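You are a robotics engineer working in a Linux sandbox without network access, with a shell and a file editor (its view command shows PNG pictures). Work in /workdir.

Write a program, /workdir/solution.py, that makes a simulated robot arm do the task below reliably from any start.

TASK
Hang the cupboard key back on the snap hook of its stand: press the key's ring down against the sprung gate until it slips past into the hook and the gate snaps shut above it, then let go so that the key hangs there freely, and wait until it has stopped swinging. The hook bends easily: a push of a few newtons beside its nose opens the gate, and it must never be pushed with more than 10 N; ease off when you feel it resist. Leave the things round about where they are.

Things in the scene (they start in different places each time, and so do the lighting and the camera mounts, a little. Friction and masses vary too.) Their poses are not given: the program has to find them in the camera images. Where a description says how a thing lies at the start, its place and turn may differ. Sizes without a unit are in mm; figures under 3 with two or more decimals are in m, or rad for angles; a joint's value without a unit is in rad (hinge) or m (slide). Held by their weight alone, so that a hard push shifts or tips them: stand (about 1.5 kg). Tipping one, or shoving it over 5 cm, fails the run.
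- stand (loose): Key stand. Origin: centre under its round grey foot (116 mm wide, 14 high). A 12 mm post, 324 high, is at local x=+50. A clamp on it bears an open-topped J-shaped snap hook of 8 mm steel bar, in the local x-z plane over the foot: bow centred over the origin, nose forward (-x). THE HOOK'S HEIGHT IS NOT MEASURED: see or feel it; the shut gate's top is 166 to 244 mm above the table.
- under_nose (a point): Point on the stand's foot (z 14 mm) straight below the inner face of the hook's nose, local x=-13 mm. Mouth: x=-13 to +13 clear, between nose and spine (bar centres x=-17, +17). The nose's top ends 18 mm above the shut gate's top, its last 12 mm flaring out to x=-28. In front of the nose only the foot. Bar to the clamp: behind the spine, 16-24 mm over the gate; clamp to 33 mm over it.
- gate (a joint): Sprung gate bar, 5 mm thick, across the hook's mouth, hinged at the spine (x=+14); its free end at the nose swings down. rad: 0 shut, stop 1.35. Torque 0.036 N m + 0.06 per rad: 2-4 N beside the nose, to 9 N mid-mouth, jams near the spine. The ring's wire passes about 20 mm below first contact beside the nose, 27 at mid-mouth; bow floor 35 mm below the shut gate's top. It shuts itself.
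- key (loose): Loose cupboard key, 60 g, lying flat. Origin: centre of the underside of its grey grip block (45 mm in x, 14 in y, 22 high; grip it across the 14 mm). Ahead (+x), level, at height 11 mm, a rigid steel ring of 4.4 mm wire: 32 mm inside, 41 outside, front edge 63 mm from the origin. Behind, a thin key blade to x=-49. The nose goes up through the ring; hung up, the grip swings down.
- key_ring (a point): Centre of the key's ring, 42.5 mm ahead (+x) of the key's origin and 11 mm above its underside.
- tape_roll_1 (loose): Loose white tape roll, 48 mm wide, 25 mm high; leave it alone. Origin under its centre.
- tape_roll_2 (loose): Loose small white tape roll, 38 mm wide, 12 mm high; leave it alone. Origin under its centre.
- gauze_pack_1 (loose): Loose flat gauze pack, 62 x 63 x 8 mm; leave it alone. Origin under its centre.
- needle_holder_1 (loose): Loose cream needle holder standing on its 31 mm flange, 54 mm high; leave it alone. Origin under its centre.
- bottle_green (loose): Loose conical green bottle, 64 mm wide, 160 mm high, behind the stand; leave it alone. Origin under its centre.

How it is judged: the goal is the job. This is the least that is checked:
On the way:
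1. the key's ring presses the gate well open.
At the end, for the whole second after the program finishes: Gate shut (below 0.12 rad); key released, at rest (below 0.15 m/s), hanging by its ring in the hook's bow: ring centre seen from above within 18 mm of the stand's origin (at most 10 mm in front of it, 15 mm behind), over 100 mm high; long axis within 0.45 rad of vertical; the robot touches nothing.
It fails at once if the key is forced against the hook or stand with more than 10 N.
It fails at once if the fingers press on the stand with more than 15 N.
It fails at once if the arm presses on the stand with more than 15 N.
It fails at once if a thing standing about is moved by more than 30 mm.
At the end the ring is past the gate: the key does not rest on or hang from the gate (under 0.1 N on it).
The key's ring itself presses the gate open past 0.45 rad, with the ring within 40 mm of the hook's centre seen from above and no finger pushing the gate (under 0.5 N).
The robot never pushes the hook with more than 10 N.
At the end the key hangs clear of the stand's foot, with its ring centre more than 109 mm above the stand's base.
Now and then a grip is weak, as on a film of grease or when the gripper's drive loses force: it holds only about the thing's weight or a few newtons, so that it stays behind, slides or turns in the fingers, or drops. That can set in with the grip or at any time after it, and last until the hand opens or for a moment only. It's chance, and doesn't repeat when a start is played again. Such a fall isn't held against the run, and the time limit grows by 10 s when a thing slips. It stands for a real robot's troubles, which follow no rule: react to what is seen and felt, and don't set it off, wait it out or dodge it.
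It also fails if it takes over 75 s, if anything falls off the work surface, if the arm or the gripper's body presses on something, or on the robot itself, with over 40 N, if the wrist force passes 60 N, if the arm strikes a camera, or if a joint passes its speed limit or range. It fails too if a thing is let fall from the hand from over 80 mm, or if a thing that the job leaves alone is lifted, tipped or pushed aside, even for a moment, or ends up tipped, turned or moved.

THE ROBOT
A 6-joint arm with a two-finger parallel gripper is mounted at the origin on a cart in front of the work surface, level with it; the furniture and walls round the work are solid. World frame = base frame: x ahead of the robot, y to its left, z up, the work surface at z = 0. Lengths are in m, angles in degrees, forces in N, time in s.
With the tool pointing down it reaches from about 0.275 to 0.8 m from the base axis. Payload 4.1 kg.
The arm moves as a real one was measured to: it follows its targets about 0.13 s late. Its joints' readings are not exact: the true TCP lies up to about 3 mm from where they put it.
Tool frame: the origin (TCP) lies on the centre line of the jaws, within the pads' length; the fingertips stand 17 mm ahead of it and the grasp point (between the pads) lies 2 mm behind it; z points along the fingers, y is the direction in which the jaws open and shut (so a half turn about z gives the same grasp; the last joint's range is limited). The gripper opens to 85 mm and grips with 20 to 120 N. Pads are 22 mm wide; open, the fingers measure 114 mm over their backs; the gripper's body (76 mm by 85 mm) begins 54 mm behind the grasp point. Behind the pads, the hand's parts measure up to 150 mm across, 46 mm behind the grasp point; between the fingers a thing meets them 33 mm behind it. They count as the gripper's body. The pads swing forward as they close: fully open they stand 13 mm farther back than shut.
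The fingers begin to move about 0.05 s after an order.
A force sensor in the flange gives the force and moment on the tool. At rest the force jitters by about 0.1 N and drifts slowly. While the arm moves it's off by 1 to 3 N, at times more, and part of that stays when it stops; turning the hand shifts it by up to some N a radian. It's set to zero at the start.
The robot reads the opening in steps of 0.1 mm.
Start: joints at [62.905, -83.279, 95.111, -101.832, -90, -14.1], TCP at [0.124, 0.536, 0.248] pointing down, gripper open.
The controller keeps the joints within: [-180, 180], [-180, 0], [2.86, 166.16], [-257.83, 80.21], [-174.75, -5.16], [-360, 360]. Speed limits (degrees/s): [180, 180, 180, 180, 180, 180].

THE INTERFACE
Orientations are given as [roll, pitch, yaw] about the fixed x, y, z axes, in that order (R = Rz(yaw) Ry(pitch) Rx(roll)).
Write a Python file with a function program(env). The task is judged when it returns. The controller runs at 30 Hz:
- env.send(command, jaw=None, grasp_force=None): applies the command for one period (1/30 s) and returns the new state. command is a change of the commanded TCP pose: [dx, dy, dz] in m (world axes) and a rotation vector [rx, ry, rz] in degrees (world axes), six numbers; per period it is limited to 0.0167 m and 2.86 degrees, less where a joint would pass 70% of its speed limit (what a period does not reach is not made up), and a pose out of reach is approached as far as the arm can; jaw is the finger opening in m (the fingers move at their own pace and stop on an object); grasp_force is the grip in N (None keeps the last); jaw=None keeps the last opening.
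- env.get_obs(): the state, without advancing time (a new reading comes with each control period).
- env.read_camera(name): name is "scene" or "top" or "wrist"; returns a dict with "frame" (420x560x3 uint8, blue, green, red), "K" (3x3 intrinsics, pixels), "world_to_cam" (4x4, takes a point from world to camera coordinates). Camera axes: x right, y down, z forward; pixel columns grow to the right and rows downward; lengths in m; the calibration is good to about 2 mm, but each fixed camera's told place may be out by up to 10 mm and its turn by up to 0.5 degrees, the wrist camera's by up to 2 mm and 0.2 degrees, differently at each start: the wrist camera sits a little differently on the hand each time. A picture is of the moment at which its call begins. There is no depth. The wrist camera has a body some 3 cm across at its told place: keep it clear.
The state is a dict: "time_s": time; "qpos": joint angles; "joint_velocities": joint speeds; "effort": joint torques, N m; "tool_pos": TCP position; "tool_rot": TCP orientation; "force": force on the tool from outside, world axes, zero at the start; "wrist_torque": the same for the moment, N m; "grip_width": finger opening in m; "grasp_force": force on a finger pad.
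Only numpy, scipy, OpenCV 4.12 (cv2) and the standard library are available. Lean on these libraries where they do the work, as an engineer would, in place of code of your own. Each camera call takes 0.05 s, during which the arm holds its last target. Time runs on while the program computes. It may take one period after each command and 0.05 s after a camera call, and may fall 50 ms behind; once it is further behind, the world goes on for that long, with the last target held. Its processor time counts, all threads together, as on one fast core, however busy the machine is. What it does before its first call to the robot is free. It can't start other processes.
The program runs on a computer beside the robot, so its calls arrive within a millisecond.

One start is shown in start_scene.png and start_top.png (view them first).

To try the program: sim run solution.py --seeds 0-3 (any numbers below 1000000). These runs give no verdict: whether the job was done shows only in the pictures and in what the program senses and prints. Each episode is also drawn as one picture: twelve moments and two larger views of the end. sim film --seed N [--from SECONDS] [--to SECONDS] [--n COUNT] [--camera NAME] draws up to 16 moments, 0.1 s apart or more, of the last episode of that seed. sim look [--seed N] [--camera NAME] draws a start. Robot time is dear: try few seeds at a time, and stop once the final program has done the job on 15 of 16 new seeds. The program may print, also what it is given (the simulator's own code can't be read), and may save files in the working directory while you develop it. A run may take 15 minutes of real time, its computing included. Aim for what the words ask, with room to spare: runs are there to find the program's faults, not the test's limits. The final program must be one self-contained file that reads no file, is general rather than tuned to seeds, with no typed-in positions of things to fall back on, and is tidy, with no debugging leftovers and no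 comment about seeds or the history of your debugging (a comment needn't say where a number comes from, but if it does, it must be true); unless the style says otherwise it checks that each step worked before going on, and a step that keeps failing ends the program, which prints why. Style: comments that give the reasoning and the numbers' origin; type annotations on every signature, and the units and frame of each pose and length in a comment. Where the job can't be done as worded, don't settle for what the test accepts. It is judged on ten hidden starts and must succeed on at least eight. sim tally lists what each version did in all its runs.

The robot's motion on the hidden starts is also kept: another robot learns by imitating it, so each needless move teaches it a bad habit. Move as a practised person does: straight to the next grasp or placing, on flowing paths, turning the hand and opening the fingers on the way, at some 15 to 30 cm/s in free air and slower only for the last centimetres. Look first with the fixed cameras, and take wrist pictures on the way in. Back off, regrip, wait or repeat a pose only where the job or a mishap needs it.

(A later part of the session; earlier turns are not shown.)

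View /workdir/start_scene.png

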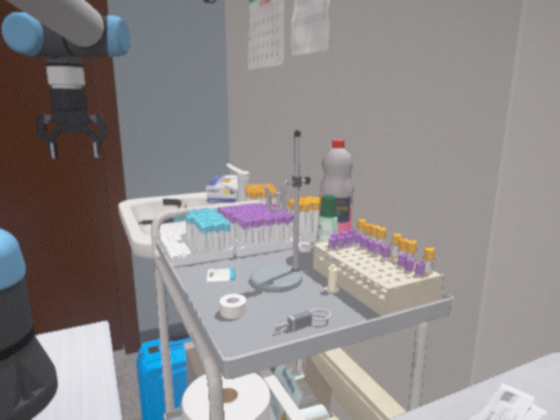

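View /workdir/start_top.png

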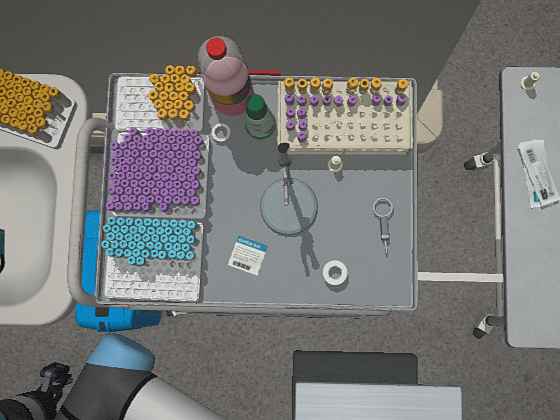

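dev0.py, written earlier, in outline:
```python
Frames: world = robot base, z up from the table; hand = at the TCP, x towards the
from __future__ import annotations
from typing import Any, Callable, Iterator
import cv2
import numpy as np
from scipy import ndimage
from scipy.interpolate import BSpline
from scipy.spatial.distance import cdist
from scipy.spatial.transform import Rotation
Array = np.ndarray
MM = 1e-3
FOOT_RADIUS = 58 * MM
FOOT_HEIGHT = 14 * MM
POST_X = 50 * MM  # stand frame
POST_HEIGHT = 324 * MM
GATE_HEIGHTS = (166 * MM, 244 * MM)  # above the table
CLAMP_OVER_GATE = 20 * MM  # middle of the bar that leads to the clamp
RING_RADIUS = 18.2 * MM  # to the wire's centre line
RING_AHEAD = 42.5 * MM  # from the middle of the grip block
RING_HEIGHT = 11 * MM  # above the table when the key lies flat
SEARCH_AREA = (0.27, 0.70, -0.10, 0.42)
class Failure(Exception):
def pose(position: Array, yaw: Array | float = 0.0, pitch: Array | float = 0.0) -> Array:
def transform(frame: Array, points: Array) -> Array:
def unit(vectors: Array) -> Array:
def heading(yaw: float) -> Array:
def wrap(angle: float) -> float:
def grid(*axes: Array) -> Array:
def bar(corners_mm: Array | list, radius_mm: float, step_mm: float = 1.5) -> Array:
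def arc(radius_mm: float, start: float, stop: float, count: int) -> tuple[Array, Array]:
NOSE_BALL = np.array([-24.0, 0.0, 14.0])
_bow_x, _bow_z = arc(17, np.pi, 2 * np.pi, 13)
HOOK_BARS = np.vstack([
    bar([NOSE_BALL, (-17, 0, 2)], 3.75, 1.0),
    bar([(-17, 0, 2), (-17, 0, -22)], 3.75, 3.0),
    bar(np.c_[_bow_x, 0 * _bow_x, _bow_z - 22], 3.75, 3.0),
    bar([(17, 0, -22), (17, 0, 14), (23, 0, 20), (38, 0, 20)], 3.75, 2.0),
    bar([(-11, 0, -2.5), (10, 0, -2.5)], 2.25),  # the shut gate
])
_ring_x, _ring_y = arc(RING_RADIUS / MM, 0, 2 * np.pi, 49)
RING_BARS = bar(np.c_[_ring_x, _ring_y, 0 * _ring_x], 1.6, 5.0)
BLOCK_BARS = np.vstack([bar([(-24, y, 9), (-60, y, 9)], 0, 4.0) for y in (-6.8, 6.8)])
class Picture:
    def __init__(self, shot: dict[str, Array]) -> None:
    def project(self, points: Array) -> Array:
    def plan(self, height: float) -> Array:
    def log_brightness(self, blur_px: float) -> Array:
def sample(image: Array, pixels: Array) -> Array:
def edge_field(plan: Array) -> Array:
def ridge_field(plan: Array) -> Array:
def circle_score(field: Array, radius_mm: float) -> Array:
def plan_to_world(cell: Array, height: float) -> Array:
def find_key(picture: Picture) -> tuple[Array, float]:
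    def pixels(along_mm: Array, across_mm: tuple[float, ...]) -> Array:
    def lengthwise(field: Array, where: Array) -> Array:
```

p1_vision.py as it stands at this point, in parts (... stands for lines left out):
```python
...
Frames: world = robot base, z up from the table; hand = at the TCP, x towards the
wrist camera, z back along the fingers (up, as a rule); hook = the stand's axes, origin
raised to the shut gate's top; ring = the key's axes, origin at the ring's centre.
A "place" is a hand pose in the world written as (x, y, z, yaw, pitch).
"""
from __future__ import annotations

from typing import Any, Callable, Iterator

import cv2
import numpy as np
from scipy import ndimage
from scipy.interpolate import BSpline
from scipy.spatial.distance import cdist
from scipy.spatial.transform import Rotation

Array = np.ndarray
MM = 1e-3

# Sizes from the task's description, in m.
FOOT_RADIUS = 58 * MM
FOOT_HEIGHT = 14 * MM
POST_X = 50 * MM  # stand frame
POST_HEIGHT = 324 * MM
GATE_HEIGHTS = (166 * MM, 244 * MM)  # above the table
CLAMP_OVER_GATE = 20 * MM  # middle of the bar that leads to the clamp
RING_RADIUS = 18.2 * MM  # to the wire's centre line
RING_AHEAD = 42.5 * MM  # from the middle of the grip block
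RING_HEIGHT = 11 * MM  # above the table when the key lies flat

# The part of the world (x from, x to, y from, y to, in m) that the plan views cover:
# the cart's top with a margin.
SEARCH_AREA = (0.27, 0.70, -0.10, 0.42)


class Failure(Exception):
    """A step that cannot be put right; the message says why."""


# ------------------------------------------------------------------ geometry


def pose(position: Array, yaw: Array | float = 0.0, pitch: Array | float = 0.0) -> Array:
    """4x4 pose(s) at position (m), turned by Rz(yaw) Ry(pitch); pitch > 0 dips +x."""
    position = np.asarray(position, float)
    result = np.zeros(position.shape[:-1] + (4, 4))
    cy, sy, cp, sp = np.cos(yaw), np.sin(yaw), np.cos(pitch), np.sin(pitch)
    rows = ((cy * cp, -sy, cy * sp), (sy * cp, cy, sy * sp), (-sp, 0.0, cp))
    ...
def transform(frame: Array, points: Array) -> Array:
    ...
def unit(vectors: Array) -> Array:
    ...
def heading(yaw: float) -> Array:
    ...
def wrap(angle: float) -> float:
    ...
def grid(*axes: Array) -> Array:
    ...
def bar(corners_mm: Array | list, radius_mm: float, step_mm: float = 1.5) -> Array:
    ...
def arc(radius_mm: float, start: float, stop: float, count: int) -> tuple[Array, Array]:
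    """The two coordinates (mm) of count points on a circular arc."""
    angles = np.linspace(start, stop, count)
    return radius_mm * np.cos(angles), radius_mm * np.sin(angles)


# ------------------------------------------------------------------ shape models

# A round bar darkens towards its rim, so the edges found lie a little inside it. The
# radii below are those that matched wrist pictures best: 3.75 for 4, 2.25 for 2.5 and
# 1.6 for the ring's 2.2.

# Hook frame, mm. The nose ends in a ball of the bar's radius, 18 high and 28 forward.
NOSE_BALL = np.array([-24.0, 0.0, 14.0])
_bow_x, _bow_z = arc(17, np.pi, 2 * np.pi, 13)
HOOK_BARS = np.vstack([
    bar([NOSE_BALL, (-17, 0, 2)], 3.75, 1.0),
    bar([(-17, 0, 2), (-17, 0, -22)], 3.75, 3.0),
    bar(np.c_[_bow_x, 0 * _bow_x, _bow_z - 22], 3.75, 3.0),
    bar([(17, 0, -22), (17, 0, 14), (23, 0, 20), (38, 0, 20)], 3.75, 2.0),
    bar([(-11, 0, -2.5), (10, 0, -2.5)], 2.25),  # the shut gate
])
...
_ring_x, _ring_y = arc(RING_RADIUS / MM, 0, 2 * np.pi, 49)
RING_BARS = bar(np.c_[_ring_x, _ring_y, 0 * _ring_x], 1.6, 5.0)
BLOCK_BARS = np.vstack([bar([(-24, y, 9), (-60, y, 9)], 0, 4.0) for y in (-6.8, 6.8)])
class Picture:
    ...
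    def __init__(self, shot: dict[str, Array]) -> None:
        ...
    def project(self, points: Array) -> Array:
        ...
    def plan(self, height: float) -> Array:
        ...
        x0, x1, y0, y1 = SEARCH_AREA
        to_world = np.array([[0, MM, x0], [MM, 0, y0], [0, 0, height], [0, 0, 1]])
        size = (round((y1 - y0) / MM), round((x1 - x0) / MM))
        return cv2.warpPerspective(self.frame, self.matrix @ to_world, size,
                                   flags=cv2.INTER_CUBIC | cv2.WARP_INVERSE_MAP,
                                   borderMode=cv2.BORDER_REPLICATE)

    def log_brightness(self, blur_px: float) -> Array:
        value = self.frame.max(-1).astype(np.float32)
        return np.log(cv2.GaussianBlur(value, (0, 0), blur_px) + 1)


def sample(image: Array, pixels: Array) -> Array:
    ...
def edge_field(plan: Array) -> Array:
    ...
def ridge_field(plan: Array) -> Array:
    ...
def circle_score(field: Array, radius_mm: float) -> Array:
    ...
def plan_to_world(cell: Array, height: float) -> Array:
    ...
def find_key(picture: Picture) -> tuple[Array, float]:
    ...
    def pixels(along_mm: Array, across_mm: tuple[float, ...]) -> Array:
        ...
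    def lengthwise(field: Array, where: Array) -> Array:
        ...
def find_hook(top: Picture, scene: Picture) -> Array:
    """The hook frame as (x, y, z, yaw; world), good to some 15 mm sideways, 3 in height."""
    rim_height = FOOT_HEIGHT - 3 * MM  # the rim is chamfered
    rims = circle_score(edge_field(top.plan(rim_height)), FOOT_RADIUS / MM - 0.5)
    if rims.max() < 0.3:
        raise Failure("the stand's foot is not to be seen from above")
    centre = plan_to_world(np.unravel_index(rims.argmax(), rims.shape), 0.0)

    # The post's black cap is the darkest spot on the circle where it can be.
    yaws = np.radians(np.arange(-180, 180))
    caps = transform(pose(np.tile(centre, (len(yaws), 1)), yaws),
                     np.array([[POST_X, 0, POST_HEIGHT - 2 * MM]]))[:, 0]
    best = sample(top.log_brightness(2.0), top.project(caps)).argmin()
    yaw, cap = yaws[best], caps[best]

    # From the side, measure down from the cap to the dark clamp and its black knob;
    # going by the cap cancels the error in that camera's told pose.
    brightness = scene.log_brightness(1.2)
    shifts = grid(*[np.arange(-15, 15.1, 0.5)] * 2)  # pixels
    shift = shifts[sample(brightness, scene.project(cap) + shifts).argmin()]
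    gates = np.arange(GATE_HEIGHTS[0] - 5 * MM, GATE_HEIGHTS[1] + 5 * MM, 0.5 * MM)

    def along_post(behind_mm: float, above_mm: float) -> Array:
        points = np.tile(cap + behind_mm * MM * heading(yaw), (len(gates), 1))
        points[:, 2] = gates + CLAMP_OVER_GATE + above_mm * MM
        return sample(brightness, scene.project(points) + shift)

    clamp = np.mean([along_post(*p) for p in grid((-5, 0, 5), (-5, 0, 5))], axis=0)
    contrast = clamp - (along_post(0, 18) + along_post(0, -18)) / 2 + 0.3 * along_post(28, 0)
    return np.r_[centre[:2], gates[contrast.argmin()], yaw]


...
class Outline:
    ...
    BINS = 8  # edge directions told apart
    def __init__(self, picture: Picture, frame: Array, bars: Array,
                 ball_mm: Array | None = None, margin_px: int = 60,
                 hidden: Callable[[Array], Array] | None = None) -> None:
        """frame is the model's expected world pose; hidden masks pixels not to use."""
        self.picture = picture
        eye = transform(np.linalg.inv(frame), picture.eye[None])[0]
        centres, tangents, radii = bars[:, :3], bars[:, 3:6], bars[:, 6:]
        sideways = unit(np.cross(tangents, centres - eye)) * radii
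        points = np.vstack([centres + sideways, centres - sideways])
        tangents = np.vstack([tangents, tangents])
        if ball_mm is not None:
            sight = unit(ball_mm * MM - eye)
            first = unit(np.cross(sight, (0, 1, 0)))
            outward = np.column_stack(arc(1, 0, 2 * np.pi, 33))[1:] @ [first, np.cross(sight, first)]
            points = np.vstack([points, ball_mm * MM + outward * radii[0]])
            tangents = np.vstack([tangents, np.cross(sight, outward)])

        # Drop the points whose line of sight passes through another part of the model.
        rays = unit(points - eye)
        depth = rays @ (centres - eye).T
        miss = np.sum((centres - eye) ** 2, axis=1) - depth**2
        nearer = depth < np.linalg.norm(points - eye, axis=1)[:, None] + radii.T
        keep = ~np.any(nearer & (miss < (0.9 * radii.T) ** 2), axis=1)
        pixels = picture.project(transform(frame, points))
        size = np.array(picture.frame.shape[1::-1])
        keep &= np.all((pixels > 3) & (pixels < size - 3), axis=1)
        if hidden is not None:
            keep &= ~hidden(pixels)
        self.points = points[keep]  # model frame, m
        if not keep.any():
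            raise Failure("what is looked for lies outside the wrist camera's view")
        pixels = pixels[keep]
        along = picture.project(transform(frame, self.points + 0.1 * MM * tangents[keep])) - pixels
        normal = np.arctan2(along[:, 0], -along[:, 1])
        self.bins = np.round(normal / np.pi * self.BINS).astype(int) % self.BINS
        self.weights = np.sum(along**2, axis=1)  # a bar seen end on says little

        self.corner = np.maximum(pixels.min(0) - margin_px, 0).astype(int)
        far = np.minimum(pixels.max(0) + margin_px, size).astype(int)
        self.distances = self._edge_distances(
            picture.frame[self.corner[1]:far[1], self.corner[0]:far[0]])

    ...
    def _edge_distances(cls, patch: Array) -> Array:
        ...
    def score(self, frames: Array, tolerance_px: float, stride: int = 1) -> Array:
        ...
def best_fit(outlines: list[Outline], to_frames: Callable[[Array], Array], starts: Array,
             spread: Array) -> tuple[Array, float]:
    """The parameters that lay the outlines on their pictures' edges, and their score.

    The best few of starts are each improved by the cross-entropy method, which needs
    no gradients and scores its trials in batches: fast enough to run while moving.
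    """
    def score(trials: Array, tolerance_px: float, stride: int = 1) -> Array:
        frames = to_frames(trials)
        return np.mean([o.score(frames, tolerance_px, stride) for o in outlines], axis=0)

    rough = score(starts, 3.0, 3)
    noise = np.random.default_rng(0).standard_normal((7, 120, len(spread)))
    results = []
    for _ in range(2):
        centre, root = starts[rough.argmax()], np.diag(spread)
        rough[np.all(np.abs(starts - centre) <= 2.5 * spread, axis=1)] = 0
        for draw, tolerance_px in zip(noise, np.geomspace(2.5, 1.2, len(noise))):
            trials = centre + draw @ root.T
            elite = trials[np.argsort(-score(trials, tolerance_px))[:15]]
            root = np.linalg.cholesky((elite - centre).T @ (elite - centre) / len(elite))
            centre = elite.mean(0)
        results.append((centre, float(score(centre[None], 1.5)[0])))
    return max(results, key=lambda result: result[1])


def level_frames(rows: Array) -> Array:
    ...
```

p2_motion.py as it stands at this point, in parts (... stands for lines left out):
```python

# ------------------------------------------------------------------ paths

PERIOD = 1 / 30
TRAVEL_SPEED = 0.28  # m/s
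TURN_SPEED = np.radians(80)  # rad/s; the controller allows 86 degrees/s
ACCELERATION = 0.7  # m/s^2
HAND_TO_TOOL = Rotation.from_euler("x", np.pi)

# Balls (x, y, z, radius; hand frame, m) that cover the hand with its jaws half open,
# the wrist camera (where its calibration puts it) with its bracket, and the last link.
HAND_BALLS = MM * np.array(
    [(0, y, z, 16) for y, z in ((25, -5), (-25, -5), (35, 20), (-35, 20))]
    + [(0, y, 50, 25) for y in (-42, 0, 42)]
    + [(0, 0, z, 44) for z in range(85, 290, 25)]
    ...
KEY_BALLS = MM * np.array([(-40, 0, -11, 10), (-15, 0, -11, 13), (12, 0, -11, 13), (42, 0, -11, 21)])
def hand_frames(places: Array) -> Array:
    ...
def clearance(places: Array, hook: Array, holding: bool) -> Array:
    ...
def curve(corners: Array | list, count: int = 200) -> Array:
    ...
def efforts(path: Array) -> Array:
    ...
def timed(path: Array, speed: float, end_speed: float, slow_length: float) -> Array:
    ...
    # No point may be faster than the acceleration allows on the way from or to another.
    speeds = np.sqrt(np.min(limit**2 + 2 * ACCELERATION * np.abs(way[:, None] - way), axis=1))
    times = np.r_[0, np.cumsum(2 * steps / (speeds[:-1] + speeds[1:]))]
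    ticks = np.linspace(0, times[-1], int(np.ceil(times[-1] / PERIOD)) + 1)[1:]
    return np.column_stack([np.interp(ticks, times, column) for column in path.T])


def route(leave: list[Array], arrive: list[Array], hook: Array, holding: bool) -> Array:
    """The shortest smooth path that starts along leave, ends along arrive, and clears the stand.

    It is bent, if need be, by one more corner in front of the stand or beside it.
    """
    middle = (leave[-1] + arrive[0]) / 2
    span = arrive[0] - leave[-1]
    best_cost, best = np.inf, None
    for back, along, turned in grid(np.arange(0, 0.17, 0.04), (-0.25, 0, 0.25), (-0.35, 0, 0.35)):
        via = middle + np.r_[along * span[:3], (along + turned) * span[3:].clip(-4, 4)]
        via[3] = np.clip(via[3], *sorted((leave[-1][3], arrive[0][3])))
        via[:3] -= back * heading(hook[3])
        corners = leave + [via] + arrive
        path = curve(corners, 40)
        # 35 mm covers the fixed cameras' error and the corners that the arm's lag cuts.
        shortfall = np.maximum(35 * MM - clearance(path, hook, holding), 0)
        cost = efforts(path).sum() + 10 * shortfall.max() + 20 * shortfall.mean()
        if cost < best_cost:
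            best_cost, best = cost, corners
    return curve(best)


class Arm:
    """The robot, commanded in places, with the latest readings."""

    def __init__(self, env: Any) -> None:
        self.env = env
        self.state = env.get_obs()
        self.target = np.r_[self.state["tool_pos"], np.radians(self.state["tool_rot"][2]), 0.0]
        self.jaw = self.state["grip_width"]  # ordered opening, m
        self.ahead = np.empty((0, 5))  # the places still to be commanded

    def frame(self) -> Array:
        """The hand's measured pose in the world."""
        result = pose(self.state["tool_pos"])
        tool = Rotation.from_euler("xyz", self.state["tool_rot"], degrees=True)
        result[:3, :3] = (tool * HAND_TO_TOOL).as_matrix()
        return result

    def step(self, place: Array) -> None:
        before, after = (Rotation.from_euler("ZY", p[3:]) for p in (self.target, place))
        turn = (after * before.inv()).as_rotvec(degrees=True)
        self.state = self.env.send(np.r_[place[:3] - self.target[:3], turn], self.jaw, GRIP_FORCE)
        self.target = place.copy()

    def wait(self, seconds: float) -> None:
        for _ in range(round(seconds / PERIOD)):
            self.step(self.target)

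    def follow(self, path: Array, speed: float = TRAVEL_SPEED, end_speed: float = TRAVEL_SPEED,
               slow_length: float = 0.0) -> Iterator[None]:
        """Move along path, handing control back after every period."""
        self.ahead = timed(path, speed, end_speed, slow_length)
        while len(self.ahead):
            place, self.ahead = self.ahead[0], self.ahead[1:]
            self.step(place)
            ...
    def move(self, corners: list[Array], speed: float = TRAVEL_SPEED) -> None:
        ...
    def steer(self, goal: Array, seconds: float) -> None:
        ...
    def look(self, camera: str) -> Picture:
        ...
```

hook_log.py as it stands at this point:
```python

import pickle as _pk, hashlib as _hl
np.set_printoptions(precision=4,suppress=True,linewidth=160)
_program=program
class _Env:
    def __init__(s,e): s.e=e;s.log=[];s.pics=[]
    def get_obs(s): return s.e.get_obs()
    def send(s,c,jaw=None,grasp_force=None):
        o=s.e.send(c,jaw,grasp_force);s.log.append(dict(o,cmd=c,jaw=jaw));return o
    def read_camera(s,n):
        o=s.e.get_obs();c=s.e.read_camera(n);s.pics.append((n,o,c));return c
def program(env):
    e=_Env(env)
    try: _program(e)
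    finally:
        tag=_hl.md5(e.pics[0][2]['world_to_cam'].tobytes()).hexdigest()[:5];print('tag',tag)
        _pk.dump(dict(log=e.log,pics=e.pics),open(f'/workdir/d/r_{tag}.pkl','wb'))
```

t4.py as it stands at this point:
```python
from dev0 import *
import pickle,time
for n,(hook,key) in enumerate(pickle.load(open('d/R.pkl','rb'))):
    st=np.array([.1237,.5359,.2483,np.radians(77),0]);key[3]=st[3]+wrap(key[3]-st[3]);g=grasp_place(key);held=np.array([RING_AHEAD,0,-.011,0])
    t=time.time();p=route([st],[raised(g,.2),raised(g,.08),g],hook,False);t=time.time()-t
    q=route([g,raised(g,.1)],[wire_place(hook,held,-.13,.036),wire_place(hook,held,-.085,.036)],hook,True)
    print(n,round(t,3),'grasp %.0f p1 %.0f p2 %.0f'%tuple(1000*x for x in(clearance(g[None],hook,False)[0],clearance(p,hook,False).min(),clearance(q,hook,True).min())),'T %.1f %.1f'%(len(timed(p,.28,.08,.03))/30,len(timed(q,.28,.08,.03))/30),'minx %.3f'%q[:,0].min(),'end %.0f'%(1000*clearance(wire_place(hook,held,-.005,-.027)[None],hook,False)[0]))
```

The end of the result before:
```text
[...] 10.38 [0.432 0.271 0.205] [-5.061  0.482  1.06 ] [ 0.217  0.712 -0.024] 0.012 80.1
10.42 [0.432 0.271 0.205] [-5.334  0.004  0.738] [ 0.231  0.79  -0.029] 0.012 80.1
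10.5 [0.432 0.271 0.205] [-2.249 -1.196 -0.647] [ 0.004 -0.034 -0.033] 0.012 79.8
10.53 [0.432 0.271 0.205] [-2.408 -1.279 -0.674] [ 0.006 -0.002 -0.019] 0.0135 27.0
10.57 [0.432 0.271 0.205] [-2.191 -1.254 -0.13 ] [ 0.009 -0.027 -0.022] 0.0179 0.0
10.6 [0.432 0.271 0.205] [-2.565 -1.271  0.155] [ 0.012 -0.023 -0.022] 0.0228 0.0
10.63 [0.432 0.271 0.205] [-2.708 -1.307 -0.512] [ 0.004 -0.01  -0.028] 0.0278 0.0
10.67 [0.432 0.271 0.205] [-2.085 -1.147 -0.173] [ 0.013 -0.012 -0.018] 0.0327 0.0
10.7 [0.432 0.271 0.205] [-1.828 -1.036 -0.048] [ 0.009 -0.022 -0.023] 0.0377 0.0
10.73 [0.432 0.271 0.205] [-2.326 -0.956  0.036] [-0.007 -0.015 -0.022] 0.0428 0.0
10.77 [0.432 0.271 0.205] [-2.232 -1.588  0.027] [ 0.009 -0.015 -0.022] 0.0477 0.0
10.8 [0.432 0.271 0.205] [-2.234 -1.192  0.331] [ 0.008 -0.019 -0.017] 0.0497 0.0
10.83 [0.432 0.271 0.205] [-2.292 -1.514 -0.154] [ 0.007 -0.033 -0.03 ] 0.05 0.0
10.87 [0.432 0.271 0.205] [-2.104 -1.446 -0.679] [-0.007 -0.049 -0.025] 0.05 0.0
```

```bash
cd /workdir; cat > t6.py <<'E'
from dev0 import *
import pickle
np.set_printoptions(precision=4,suppress=True,linewidth=160)
d=pickle.load(open('d/r_8af74.pkl','rb'));hook=np.array([0.4978,0.2495,0.2115,-0.313]);H=level_frames(hook)
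W=[(o['time_s'],Picture(c)) for n,o,c in d['pics'] if n=='wrist']
ims=[]
for i in(5,6,7,8,20):
    o=Outline(W[i][1],H,HOOK_BARS,NOSE_BALL);print(W[i][0],best_fit([o],level_frames,hook[None],np.array([.001,.001,1e-6,.01])))
    px=o.picture.project(transform(H,o.points));x,y=260,60 if i<8 else 0
    im=cv2.resize(o.picture.frame[y:y+200,x:x+110],None,fx=5,fy=5,interpolation=cv2.INTER_CUBIC)
    for p in px: cv2.circle(im,tuple(((p-[x,y]+.5)*5).astype(int)),1,(0,0,255),-1)
    ims.append(im)
cv2.imwrite('a.png',np.hstack(ims[1:4]))
E
python3 t6.py; sim film --seed 2 --from 9.6 --to 11.1 --n 16 --camera wrist
```

View /workdir/a.png

```text
7.8833 (array([ 0.4979,  0.2494,  0.2115, -0.3127]), 0.8196511288270926)
8.4 (array([ 0.4975,  0.2495,  0.2115, -0.3058]), 0.7792125174457964)
10.4167 (array([ 0.4983,  0.25  ,  0.2115, -0.3231]), 0.7074787571492823)
11.4167 (array([ 0.4968,  0.2498,  0.2115, -0.3244]), 0.8276617452393566)
13.8167 (array([ 0.4971,  0.2498,  0.2115, -0.3186]), 0.8585772258009239)
picture: /workdir/pics/part_0_2.png
```

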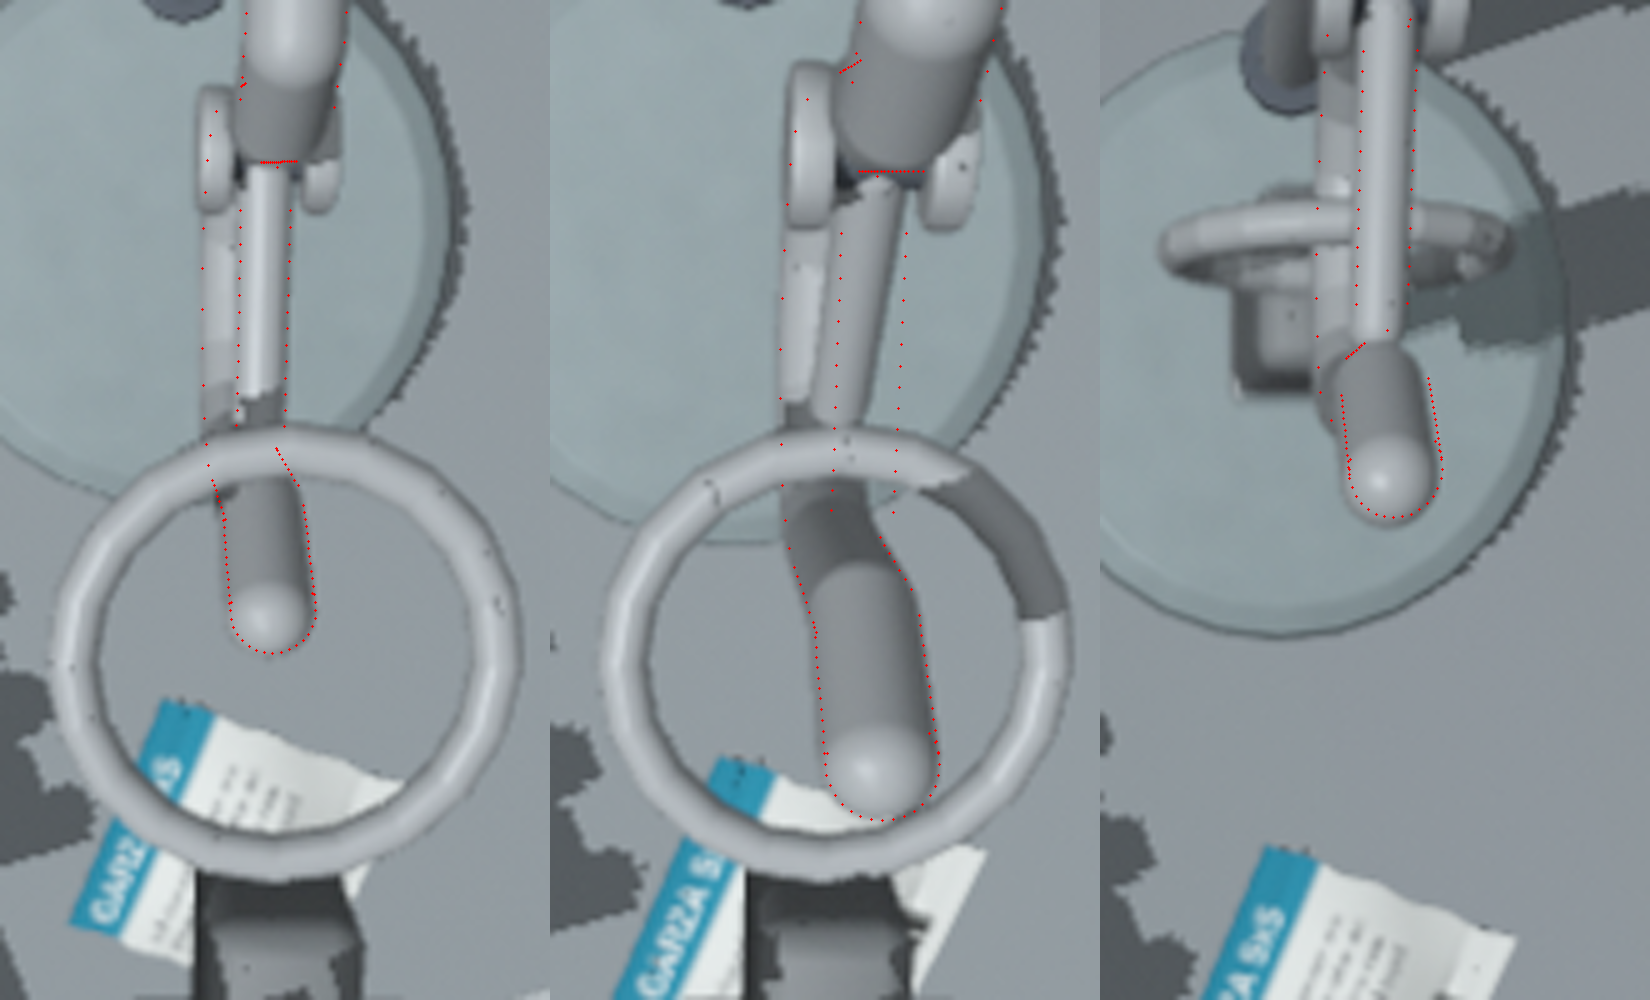

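```bash
cd /workdir; sim film --seed 2 --from 10.3 --to 11.8 --n 16 --camera scene
```

View /workdir/pics/part_0_2.png

```text
picture: /workdir/pics/part_1_2.png
```

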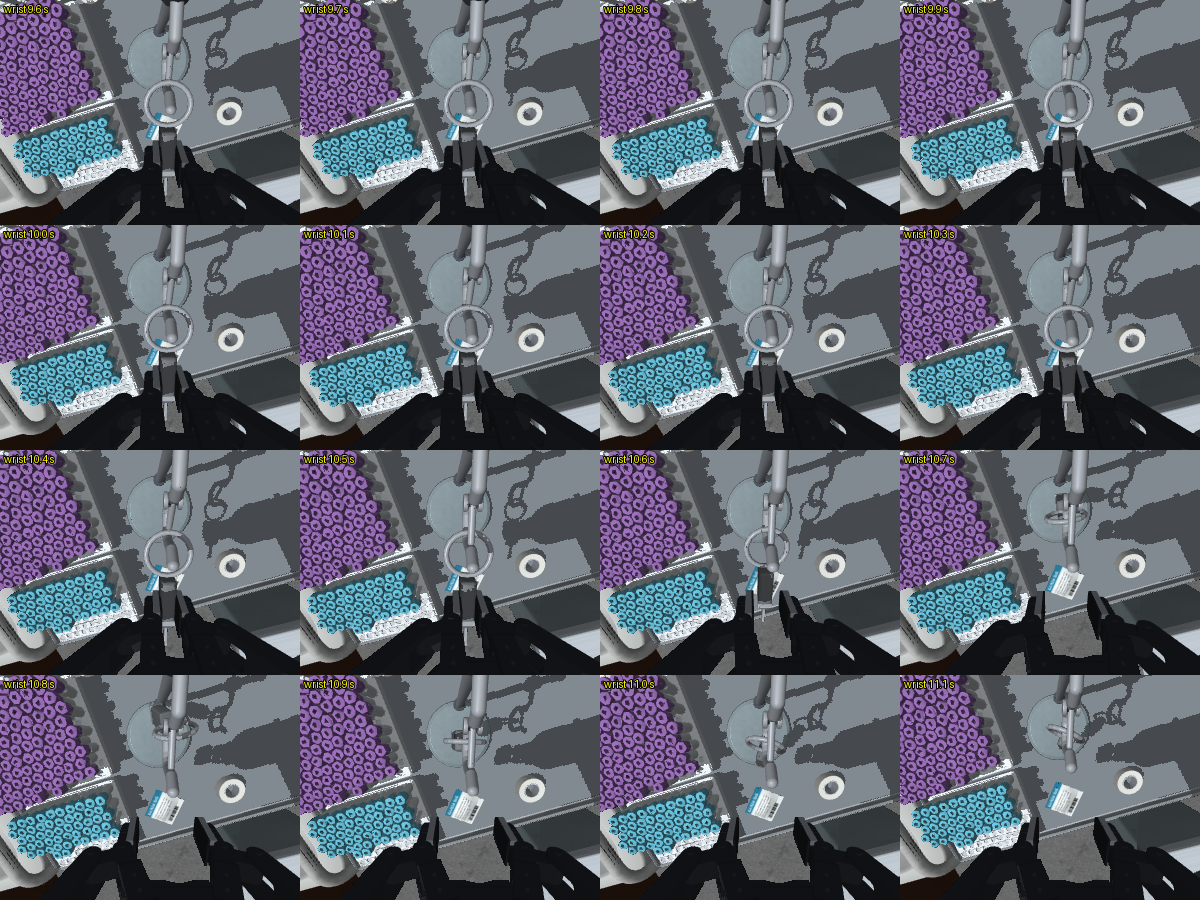

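```bash
cd /workdir; python3 - <<'E'
s=open('p1_vision.py').read()
s=s.replace('''class Failure(Exception):
    """A step that cannot be put right; the message says why."""
''','''class Failure(Exception):
    """The job cannot be finished; the message says why."""


class Mishap(Exception):
    """A step went wrong in a way that another attempt may put right."""
''')
s=s.replace('''HOOK_BARS = np.vstack([''','''GATE_BARS = bar([(-11, 0, -2.5), (10, 0, -2.5)], 2.25)  # when shut
HOOK_BARS = np.vstack([''').replace("    bar([(-11, 0, -2.5), (10, 0, -2.5)], 2.25),  # the shut gate\n","    GATE_BARS,\n")
s=s.replace(''',
                 hidden: Callable[[Array], Array] | None = None) -> None:
        """frame is the model's expected world pose; hidden masks pixels not to use."""''',''') -> None:
        """frame is the model's expected world pose; ball_mm rounds off the first bar."""''')
s=s.replace('''        if hidden is not None:
            keep &= ~hidden(pixels)
''','').replace('''        if not keep.any():
            raise Failure(''','''        if keep.sum() < 10:
            raise Mishap(''')
s=s.replace("for _ in range(2):\n        centre, root","for _ in range(3):\n        centre, root")
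s=s.replace('''    def log_brightness(self''','''    def align_on_cap(self, cap: Array) -> None:
        """Shift the calibration so that the post's black cap is seen at cap (world, m).

        That cancels, near the stand, the error in a fixed camera's told pose.
        """
        shifts = grid(*[np.arange(-15, 15.1, 0.5)] * 2)  # pixels
        shift = shifts[sample(self.log_brightness(1.2), self.project(cap) + shifts).argmin()]
        self.matrix[:2] += np.outer(shift, self.matrix[2])

    def log_brightness(self''')
a=s.index("    # From the side, measure down");b=s.index("    gates = np.arange")
s=s[:a]+'''    # From the side, measure down from the cap to the dark clamp and its black knob.
    scene.align_on_cap(cap)
    brightness = scene.log_brightness(1.2)
'''+s[b:]
s=s.replace("scene.project(points) + shift)","scene.project(points))")
s=s.replace("POST_HEIGHT - 2 * MM","CAP_HEIGHT").replace("GATE_HEIGHTS = (","CAP_HEIGHT = 320 * MM  # middle of the black cap that ends the post\nGATE_HEIGHTS = (")
s=s.replace("from scipy.spatial.distance","from scipy.optimize import minimize\nfrom scipy.spatial.distance").replace("from typing","from collections import deque\nfrom typing")
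open('p1_vision.py','w').write(s)

s=open('p2_motion.py').read()
a=s.index("def route(");b=s.index("class Arm")
s=s[:a]+'''def route(leave: list[Array], arrive: list[Array], hook: Array, holding: bool) -> Array:
    """A short smooth path that starts along leave, ends along arrive, and clears the stand.

    One more corner between the two is free to bend it round the stand and to settle
    where on the way the hand turns.
    """
    middle = (leave[-1] + arrive[0]) / 2
    span = arrive[0] - leave[-1]

    def corners(bend: Array) -> list[Array]:
        back, up, along, turned = bend  # m, m, and two shares of the span
        via = middle + np.r_[along * span[:3], turned * span[3:]]
        via[:3] += (0, 0, up) - back * heading(hook[3])
        return leave + [via] + arrive

    def cost(bend: Array) -> float:
        path = curve(corners(bend), 50)
        steps = efforts(path)
        # 35 mm covers the fixed cameras' error and the corners that the arm's lag cuts.
        # Being 20 mm short of it along 50 mm of the path is worth a detour of 0.2 m.
        short = np.maximum(35 * MM - clearance(path[1:], hook, holding), 0)
        return float(np.sum(steps * (1 + 1e4 * short**2)))

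    start = min(grid((0, 0.08, 0.16), (0, 0.12), (-0.25, 0.25), (-0.4, 0, 0.4)), key=cost)
    simplex = np.vstack([start, start + np.diag([0.03, 0.03, 0.15, 0.15])])
    best = minimize(cost, start, method="Nelder-Mead",
                    bounds=[(0, 0.22), (0, 0.2), (-0.5, 0.5), (-0.5, 0.5)],
                    options={"initial_simplex": simplex, "maxfev": 90})
    path = curve(corners(best.x))
    if clearance(path, hook, holding).min() < -3 * MM:  # the balls are that much too large
        raise Failure("no way found that keeps the hand clear of the stand")
    return path


'''+s[b:]
s=s.replace('''still to be commanded
''','''still to be commanded
        self.forces = deque([self.state["force"]], maxlen=6)  # latest last, world axes
''').replace('''        self.target = place.copy()
''','''        self.target = place.copy()
        self.forces.append(self.state["force"])

    def force(self, readings: int) -> Array:
        """Mean of the last few force readings (N, world axes), with the sensor's offset."""
        return np.mean(list(self.forces)[-readings:], axis=0)

    def ease_off(self, rise: float) -> None:
        """Take back at once the lead that the target has on the lagging arm, and rise (m)."""
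        change = self.state["tool_pos"] + (0, 0, rise) - self.target[:3]
        change *= min(1, 15 * MM / np.linalg.norm(change))  # within one period's limit
        self.step(self.target + np.r_[change, 0, 0])
''').replace("ACCELERATION = 0.7  # m/s^2\n","ACCELERATION = 0.7  # m/s^2\nGRIP_FORCE = 100.0  # N; firm, as the gate's push tries to turn the key in the pads\n")
open('p2_motion.py','w').write(s)
E
cat > p3_task.py <<'E'

# ------------------------------------------------------------------ the job

OPEN_JAW = 44 * MM  # 15 mm to spare on each side of the grip block
BLOCK_WIDTHS = (8 * MM, 18 * MM)  # jaw readings on the 14 mm block; the pads give 2 to 3 mm
RING_BELOW_TCP = 11 * MM  # leaves the fingertips 5 mm above the table
PAD_CENTRE = np.array([0, 0, -6 * MM])  # hand frame; the key turns about it when it slips
GOOD_FIT = 0.55  # right outlines score 0.7 to 0.95
MAX_TILT = 0.3  # rad; with the ring tilted up further, the gripper's body meets the nose
PRESS_LIMIT = 6.0  # N; the gate takes 2 to 4 N and the hook bears 10
ATTEMPTS = 5

# The way of the ring's front wire, as (x, z) in the hook frame, m. It comes in 16 mm
# clear of the nose's top and goes down 2 mm clear of the nose's inner face, where the
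# gate is lightest. The gate slips off it near z = -18 mm; it stops 3 mm above the bow.
WIRE_IN_FRONT = (-75 * MM, 38 * MM)
WIRE_ABOVE = (-8.5 * MM, 38 * MM)
WIRE_ENTRY = (-8.5 * MM, 22 * MM)
WIRE_DOWN = ((-8.5 * MM, 10 * MM), (-9 * MM, -10 * MM), (-9.3 * MM, -23 * MM), (-4 * MM, -29 * MM))
WIRE_PAST_GATE = -22 * MM


def raised(place: Array, height: float) -> Array:
    return place + (0, 0, height, 0, 0)


def held_frames(rows: Array) -> Array:
    """Ring poses in the hand from rows of (x, y, z, pitch)."""
    return pose(rows[..., :3], 0.0, rows[..., 3])


def grasp_place(key: Array, lean: float) -> Array:
    """The place at which to grip the lying key, with the hand pitched by lean."""
    height = RING_BELOW_TCP + 11 * MM * abs(np.sin(lean))  # a leaning pad's corner dips
    return np.r_[key[:3] - RING_AHEAD * heading(key[3]) + (0, 0, height), key[3], lean]


class Job:
    """What is known about the key and the hook, and the steps that bring them together."""

    def __init__(self, env: Any) -> None:
        self.arm = Arm(env)
        top, self.scene = self.arm.look("top"), self.arm.look("scene")
        self.hook = find_hook(top, self.scene)  # (x, y, z, yaw) of the hook frame, world
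        self.key, score = find_key(top)  # (x, y, z, yaw) of the lying ring frame, world
        if score < 0.12:
            raise Failure("the key is not to be seen from above")
        self.top_error: Array | None = None  # add to what the top camera says; world, m
        self.home = self.arm.target  # the place where the key was first gripped
        self.held = np.zeros(4)  # (x, y, z, pitch) of the ring frame in the hand
        self.gripped = self.held  # the same, as it was when the fingers shut
        self.pitch = 0.0  # of the hand at the hook

    # -------------------------------------------------------------- where things are

    def wire(self) -> Array:
        """Where the ring's front wire is now, in the hook frame (m)."""
        ring = np.linalg.inv(level_frames(self.hook)) @ self.arm.frame() @ held_frames(self.held)
        return transform(ring, np.array([[RING_RADIUS, 0, 0]]))[0]

    def place_for(self, wire: tuple[float, float]) -> Array:
        """The place that brings the front wire to (x, z) in the hook frame."""
        ring = pose(np.zeros(3), 0.0, self.pitch) @ held_frames(self.held)
        tcp = (wire[0], 0, wire[1]) - transform(ring, np.array([[RING_RADIUS, 0, 0]]))
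        return np.r_[transform(level_frames(self.hook), tcp)[0], self.hook[3], self.pitch]

    def see_key(self, reach: float) -> None:
        """Refine the lying key's pose, within reach (m), from a wrist picture."""
        outline = Outline(self.arm.look("wrist"), level_frames(self.key),
                          np.vstack([RING_BARS, BLOCK_BARS]))
        shifts = np.arange(-reach, reach + MM, 2 * MM)
        key, score = best_fit([outline], level_frames, self.key + grid(shifts, shifts, [0], [0]),
                              np.array([1.5 * MM, 1.5 * MM, 1.5 * MM, 0.05]))
        LOG('key',key,score)
        if score < GOOD_FIT:
            raise Mishap("the wrist camera does not find the key where it should lie")
        if self.top_error is None:
            # The top camera is out by nearly the same amount for the stand.
            self.top_error = np.r_[key[:2] - self.key[:2], 0, 0]
            self.hook = self.hook + self.top_error
        if key[2] < RING_HEIGHT + 4 * MM:  # on the table itself, whose height is exact
            key[2] = RING_HEIGHT
        self.key = key

    def see_hook(self, pictures: list[Picture]) -> None:
        """Refine the hook's pose from all wrist pictures of this approach together."""
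        outlines = [Outline(p, level_frames(self.hook), HOOK_BARS, NOSE_BALL) for p in pictures]
        # One picture says little of depth, so the side view's height stands until there
        # are two; the first also has to search the furthest.
        first = len(pictures) == 1
        shifts = np.arange(-12, 13, 2) * MM if first else np.arange(-2, 3, 2) * MM
        heights = [0] if first else np.arange(-6, 7, 2) * MM
        hook, score = best_fit(outlines, level_frames, self.hook + grid(shifts, shifts, heights, [0]),
                               np.array([MM, MM, 1e-6 if first else MM, 0.03]))
        LOG('hook',hook,score,self.wire()*1000)
        if score < GOOD_FIT:
            raise Mishap("the wrist camera does not find the hook where it should be")
        self.hook = hook

    def see_held(self, picture: Picture) -> None:
        """Follow the ring's pose in the hand; too much slip is a mishap."""
        hand = self.arm.frame()
        outline = Outline(picture, hand @ held_frames(self.held), RING_BARS, margin_px=35)
        # Between the pads the key can only turn and slide in their plane.
        turns, forward, up = grid(np.arange(-0.3, 0.31, 0.03), np.arange(-6, 7, 2) * MM,
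                                  (-3 * MM, 0)).T
        centres = transform(pose(np.c_[forward, 0 * up, up] + PAD_CENTRE, 0.0, turns),
                            self.held[None, :3] - PAD_CENTRE)[:, 0]
        held, score = best_fit([outline], lambda rows: hand @ held_frames(rows),
                               np.c_[centres, self.held[3] + turns],
                               np.array([0.7 * MM, 0.2 * MM, MM, 0.025]))
        if score < GOOD_FIT:
            LOG('held lost',held,score)
            raise Mishap("the ring is no longer where it was in the fingers")
        self.held = held
        pads = transform(np.linalg.inv(held_frames(self.gripped)), PAD_CENTRE[None])
        slide = np.linalg.norm(transform(held_frames(held), pads)[0] - PAD_CENTRE)
        LOG('held',held,score,'slide',round(slide*1000,1))
        if abs(held[3] + self.pitch) > MAX_TILT or slide > 8 * MM:
            raise Mishap("the key has slipped in the fingers")

    def holds_key(self) -> bool:
        return self.arm.jaw == 0 and BLOCK_WIDTHS[0] < self.arm.state["grip_width"] < BLOCK_WIDTHS[1]

    def check_grip(self) -> None:
        if not self.holds_key():
            raise Mishap("the key is not between the fingers")

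    def gate_is_shut(self, picture: Picture) -> bool:
        """The wrist camera stands 15 mm to one side, so an open gate looks askew."""
        outline = Outline(picture, level_frames(self.hook), GATE_BARS, margin_px=15)
        shifts = np.arange(-1, 1.1, 0.25) * MM
        score = outline.score(level_frames(self.hook + grid(shifts, shifts, [0], [0])), 1.5).max()
        LOG('gate',score)
        return bool(score > GOOD_FIT)

    def hangs_at(self, x: float, z: float) -> bool:
        """Whether the side view shows something new at (x, z) of the hook frame (m)."""
        change = cv2.absdiff(self.arm.look("scene").frame, self.scene.frame).max(-1)
        frame = level_frames(self.hook)
        self.scene.align_on_cap(transform(frame, np.array([[POST_X, 0, CAP_HEIGHT - self.hook[2]]]))[0])
        block = grid(x + np.arange(-6, 7, 3) * MM, [0], z + np.arange(-16, 17, 4) * MM)
        share = np.mean(sample(change, self.scene.project(transform(frame, block))) > 12)
        LOG('hangs',x,z,share)
        return bool(share > 0.6)

    # -------------------------------------------------------------- the steps

    def pick(self) -> None:
        """Grip the block from above, the wrist camera on the ring's side."""
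        arm = self.arm
        # Of the yaws a full turn apart, take the one with the least turning there and on.
        midway = (arm.target[3] + self.hook[3]) / 2
        self.key[3] = midway + wrap(self.key[3] - midway)
        # The hand leans only if, upright, the wrist would come too close to the stand.
        leans = np.array([0, 0.09, -0.09, 0.17, -0.17, -0.3, -0.45])
        room = clearance(np.array([grasp_place(self.key, a) for a in leans]), self.hook, False)
        lean = leans[np.minimum(room, 22 * MM).argmax()]
        LOG('lean',lean,room)
        grasp = grasp_place(self.key, lean)

        arm.jaw = OPEN_JAW
        height = np.clip(np.linalg.norm(grasp[:3] - arm.target[:3]), 0.05, 0.2)
        leave = [arm.target]
        if arm.target[2] < grasp[2] + height - 0.02:
            leave.append(raised(arm.target, grasp[2] + height - arm.target[2]))
        path = route(leave, [raised(grasp, height), raised(grasp, 0.4 * height), grasp],
                     self.hook, False)
        looks = [(0.135, 24 * MM), (0.07, 4 * MM)]  # (TCP this near the grasp, search reach)
        rest = None
        for _ in arm.follow(path, end_speed=0.08, slow_length=0.025):
            gap = np.linalg.norm(arm.state["tool_pos"] - grasp[:3])
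            if looks and gap < looks[0][0] and abs(arm.target[3] - grasp[3]) < 0.3:
                self.see_key(looks.pop(0)[1])
                grasp = grasp_place(self.key, lean)
                arm.steer(grasp, 0.4)
            if gap > 0.03 or rest is None:
                rest = arm.force(6)
            elif (arm.force(2) - rest)[2] > 10:
                arm.ease_off(5 * MM)
                raise Mishap("the fingers met something on the way down to the key")
        arm.wait(0.1)  # the arm's lag, less the fingers' own
        self.shut_fingers()
        self.check_grip()

        # The key still lies level, so its pitch in the hand is known for this first look.
        self.home, self.pitch = arm.target, min(lean, 0.0)
        picture, hand = arm.look("wrist"), arm.frame()
        ring = np.linalg.inv(hand) @ level_frames(self.key)
        shifts = np.arange(-4, 5, 2) * MM
        self.held, score = best_fit(
            [Outline(picture, level_frames(self.key), RING_BARS, margin_px=25)],
            lambda rows: hand @ held_frames(rows),
            np.r_[ring[:3, 3], -lean] + grid(shifts, shifts, [0], [0]), np.array([MM, MM, 1.5 * MM, 1e-6]))
        self.gripped = self.held
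        LOG('gripped',self.held,score,arm.state['grip_width'],arm.state['grasp_force'])
        if score < GOOD_FIT:
            raise Mishap("the key does not sit straight in the fingers")

    def shut_fingers(self) -> None:
        self.arm.jaw = 0.0
        for tick in range(round(1.0 / PERIOD)):
            width = self.arm.state["grip_width"]
            self.arm.wait(PERIOD)
            if tick > 3 and abs(self.arm.state["grip_width"] - width) < 0.3 * MM:
                return

    def carry(self) -> None:
        """Bring the ring over the nose, taking pictures of the hook on the way in."""
        arm = self.arm
        arrive = [self.place_for(wire) for wire in (WIRE_IN_FRONT, WIRE_ABOVE, WIRE_ENTRY)]
        if arm.target[2] < 0.1:  # from the table: first up, past the things standing about
            path = route([arm.target, raised(arm.target, 0.1)], arrive, self.hook, True)
        else:  # a second try, from just above the hook
            path = curve([arm.target, arrive[-1]])
        pictures: list[Picture] = []
        last_look = np.full(3, np.inf)
        for _ in arm.follow(path, end_speed=0.09, slow_length=0.06):
            self.check_grip()
            to_hand = np.linalg.inv(arm.frame()) @ level_frames(self.hook)
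            nose = transform(to_hand, NOSE_BALL[None] * MM)[0]
            # The camera sees to about 115 mm ahead of the TCP at the nose's depth.
            in_view = 60 * MM < nose[0] < 105 * MM and abs(nose[1]) < 70 * MM and nose[2] < 10 * MM
            if in_view and np.linalg.norm(nose - last_look) > 25 * MM:
                last_look = nose
                self.look_at_hook(pictures)
                arm.steer(self.place_for(WIRE_ENTRY), 0.4)
        self.look_at_hook(pictures)

    def look_at_hook(self, pictures: list[Picture]) -> None:
        pictures.append(self.arm.look("wrist"))
        self.see_held(pictures[-1])
        self.see_hook(pictures)

    def press(self) -> None:
        """Press the wire down beside the nose until the gate has snapped shut above it."""
        arm = self.arm
        rest = arm.force(6)
        path = curve([arm.target] + [self.place_for(w) for w in (WIRE_ENTRY, *WIRE_DOWN)])
        looks = [-4 * MM, -13 * MM]  # wire heights at which to see how the key has turned
        strongest = 0.0
        for _ in arm.follow(path, 0.045, 0.025, 0.04):
            self.check_grip()
            push = float(np.linalg.norm(arm.force(2) - rest))
            strongest = max(strongest, push)
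            TRACE(self.wire()*1000,(arm.force(1)-rest)@level_frames(self.hook)[:3,:3],arm.state['wrist_torque']@level_frames(self.hook)[:3,:3])
            if push > PRESS_LIMIT:
                arm.ease_off(1.5 * MM)
                break
            if looks and self.wire()[2] < looks[0]:
                looks.pop(0)
                self.see_held(arm.look("wrist"))
                arm.steer(self.place_for(WIRE_DOWN[-1]), 0.5)
        arm.wait(0.1)
        picture = arm.look("wrist")
        self.see_held(picture)
        LOG('pressed',self.wire()*1000,'strongest',strongest)
        if self.wire()[2] > WIRE_PAST_GATE or not self.gate_is_shut(picture):
            raise Mishap(f"the ring did not get past the gate (largest push {strongest:.1f} N)")

    def let_go(self) -> None:
        """Open, and draw back to where the wrist camera still looks down on the key."""
        self.arm.jaw = OPEN_JAW
        self.arm.wait(0.2)  # the key has swung out of the fingers by then
        away = -30 * MM * heading(self.hook[3]) + (0, 0, 50 * MM)
        self.arm.move([self.arm.target + np.r_[away, 0, 0]], 0.2)
        self.arm.wait(0.25)

    def wait_for_rest(self) -> None:
        """Watch the space below the hook until nothing in it moves any more."""
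        space = transform(level_frames(self.hook), MM * grid((-35, 35), (-25, 25), (-35, -120)))
        patches: deque[Array] = deque(maxlen=4)  # they span 0.45 s, most of one swing
        t0=self.arm.state['time_s']
        while self.arm.state["time_s"] < t0+20:
            picture = self.arm.look("wrist")
            left, top, width, height = cv2.boundingRect(picture.project(space).clip(0).astype(np.int32))
            patches.append(cv2.GaussianBlur(picture.frame[top:top + height, left:left + width], (0, 0), 2))
            self.arm.wait(0.1)

    def run(self) -> None:
        LOG('coarse',self.hook,self.key)
        self.pick();self.carry();self.press();self.let_go();self.hangs_at(0,-.096);self.wait_for_rest();self.hangs_at(0,-.096);self.hangs_at(-.03,-.055)


def program(env: Any) -> None:
    try:
        Job(env).run()
    except (Failure,Mishap) as failure:
        print(f"Stopped: {failure}.")
E
python3 - <<'E'
s=open('hook_log.py').read()
s=s.replace("def program(env):\n    e=_Env(env)","def LOG(*a): print('%.2f'%_E[0].get_obs()['time_s'],*a)\n_E=[];_T=[]\ndef TRACE(*a): _T.append(np.r_[_E[0].get_obs()['time_s'],np.concatenate(a)])\ndef program(env):\n    e=_Env(env);_E[:]=[env];_T.clear()").replace("pics=e.pics)","pics=e.pics,trace=np.array(_T))")
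open('hook_log.py','w').write(s)
E
cat > mk.sh <<'E'
cat p1_vision.py p2_motion.py p3_task.py > dev0.py; cat dev0.py hook_log.py > dev.py
E
sh mk.sh
cat > t4.py <<'E'
from dev0 import *
import pickle,time
ims=[]
for n,(hook,key) in enumerate(pickle.load(open('d/R.pkl','rb'))):
    st=np.array([.1237,.5359,.2483,np.radians(77),0]);m=(st[3]+hook[3])/2;key[3]=m+wrap(key[3]-m)
    leans = np.array([0, 0.09, -0.09, 0.17, -0.17, -0.3, -0.45])
    room = clearance(np.array([grasp_place(key, a) for a in leans]), hook, False);lean = leans[np.minimum(room, 22 * MM).argmax()]
    g=grasp_place(key,lean);J=Job.__new__(Job);J.hook=hook;J.held=np.array([RING_AHEAD,0,-.011,0]);J.pitch=0
    t=time.time();p=route([st],[raised(g,.2),raised(g,.08),g],hook,False);t=time.time()-t
    q=route([g,raised(g,.1)],[J.place_for(w) for w in (WIRE_IN_FRONT, WIRE_ABOVE, WIRE_ENTRY)],hook,True)
    print(n,round(t,3),lean,'grasp %.0f p1 %.0f p2 %.0f'%tuple(1000*x for x in(clearance(g[None],hook,False)[0],clearance(p,hook,False).min(),clearance(q[:130],hook,True).min())),'T %.1f %.1f'%(len(timed(p,.28,.08,.03))/30,len(timed(q,.28,.08,.03))/30),'minx %.3f'%q[:,0].min(),'maxz %.2f'%p[:,2].max())
    im=np.full((300,320,3),255,np.uint8);f=lambda v:(int((.55-v[1])*520),int((.62-v[0])*520))
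    cv2.circle(im,f(hook),30,(99,99,99));cv2.circle(im,f(hook[:3]+.05*heading(hook[3])),4,(0,0,0),-1);cv2.line(im,f((.305,.5)),f((.305,-.05)),(0,0,0))
    for P,c in((timed(p,.28,.08,.03),(255,0,0)),(timed(q,.28,.08,.03),(0,0,255))):
        for i,v in enumerate(P):
            cv2.circle(im,f(v),1,c)
            if i%10==0:cv2.line(im,f(v),f(v[:3]+.03*heading(v[3])),c)
    ims.append(im)
cv2.imwrite('a.png',np.vstack([np.hstack(ims[i:i+6]) for i in range(0,30,6)]))
E
python3 t4.py
```

View /workdir/a.png

```text
Traceback (most recent call last):
  File "/workdir/t4.py", line 10, in <module>
    q=route([g,raised(g,.1)],[J.place_for(w) for w in (WIRE_IN_FRONT, WIRE_ABOVE, WIRE_ENTRY)],hook,True)
  File "/workdir/dev0.py", line 500, in route
    raise Failure("no way found that keeps the hand clear of the stand")
dev0.Failure: no way found that keeps the hand clear of the stand
```

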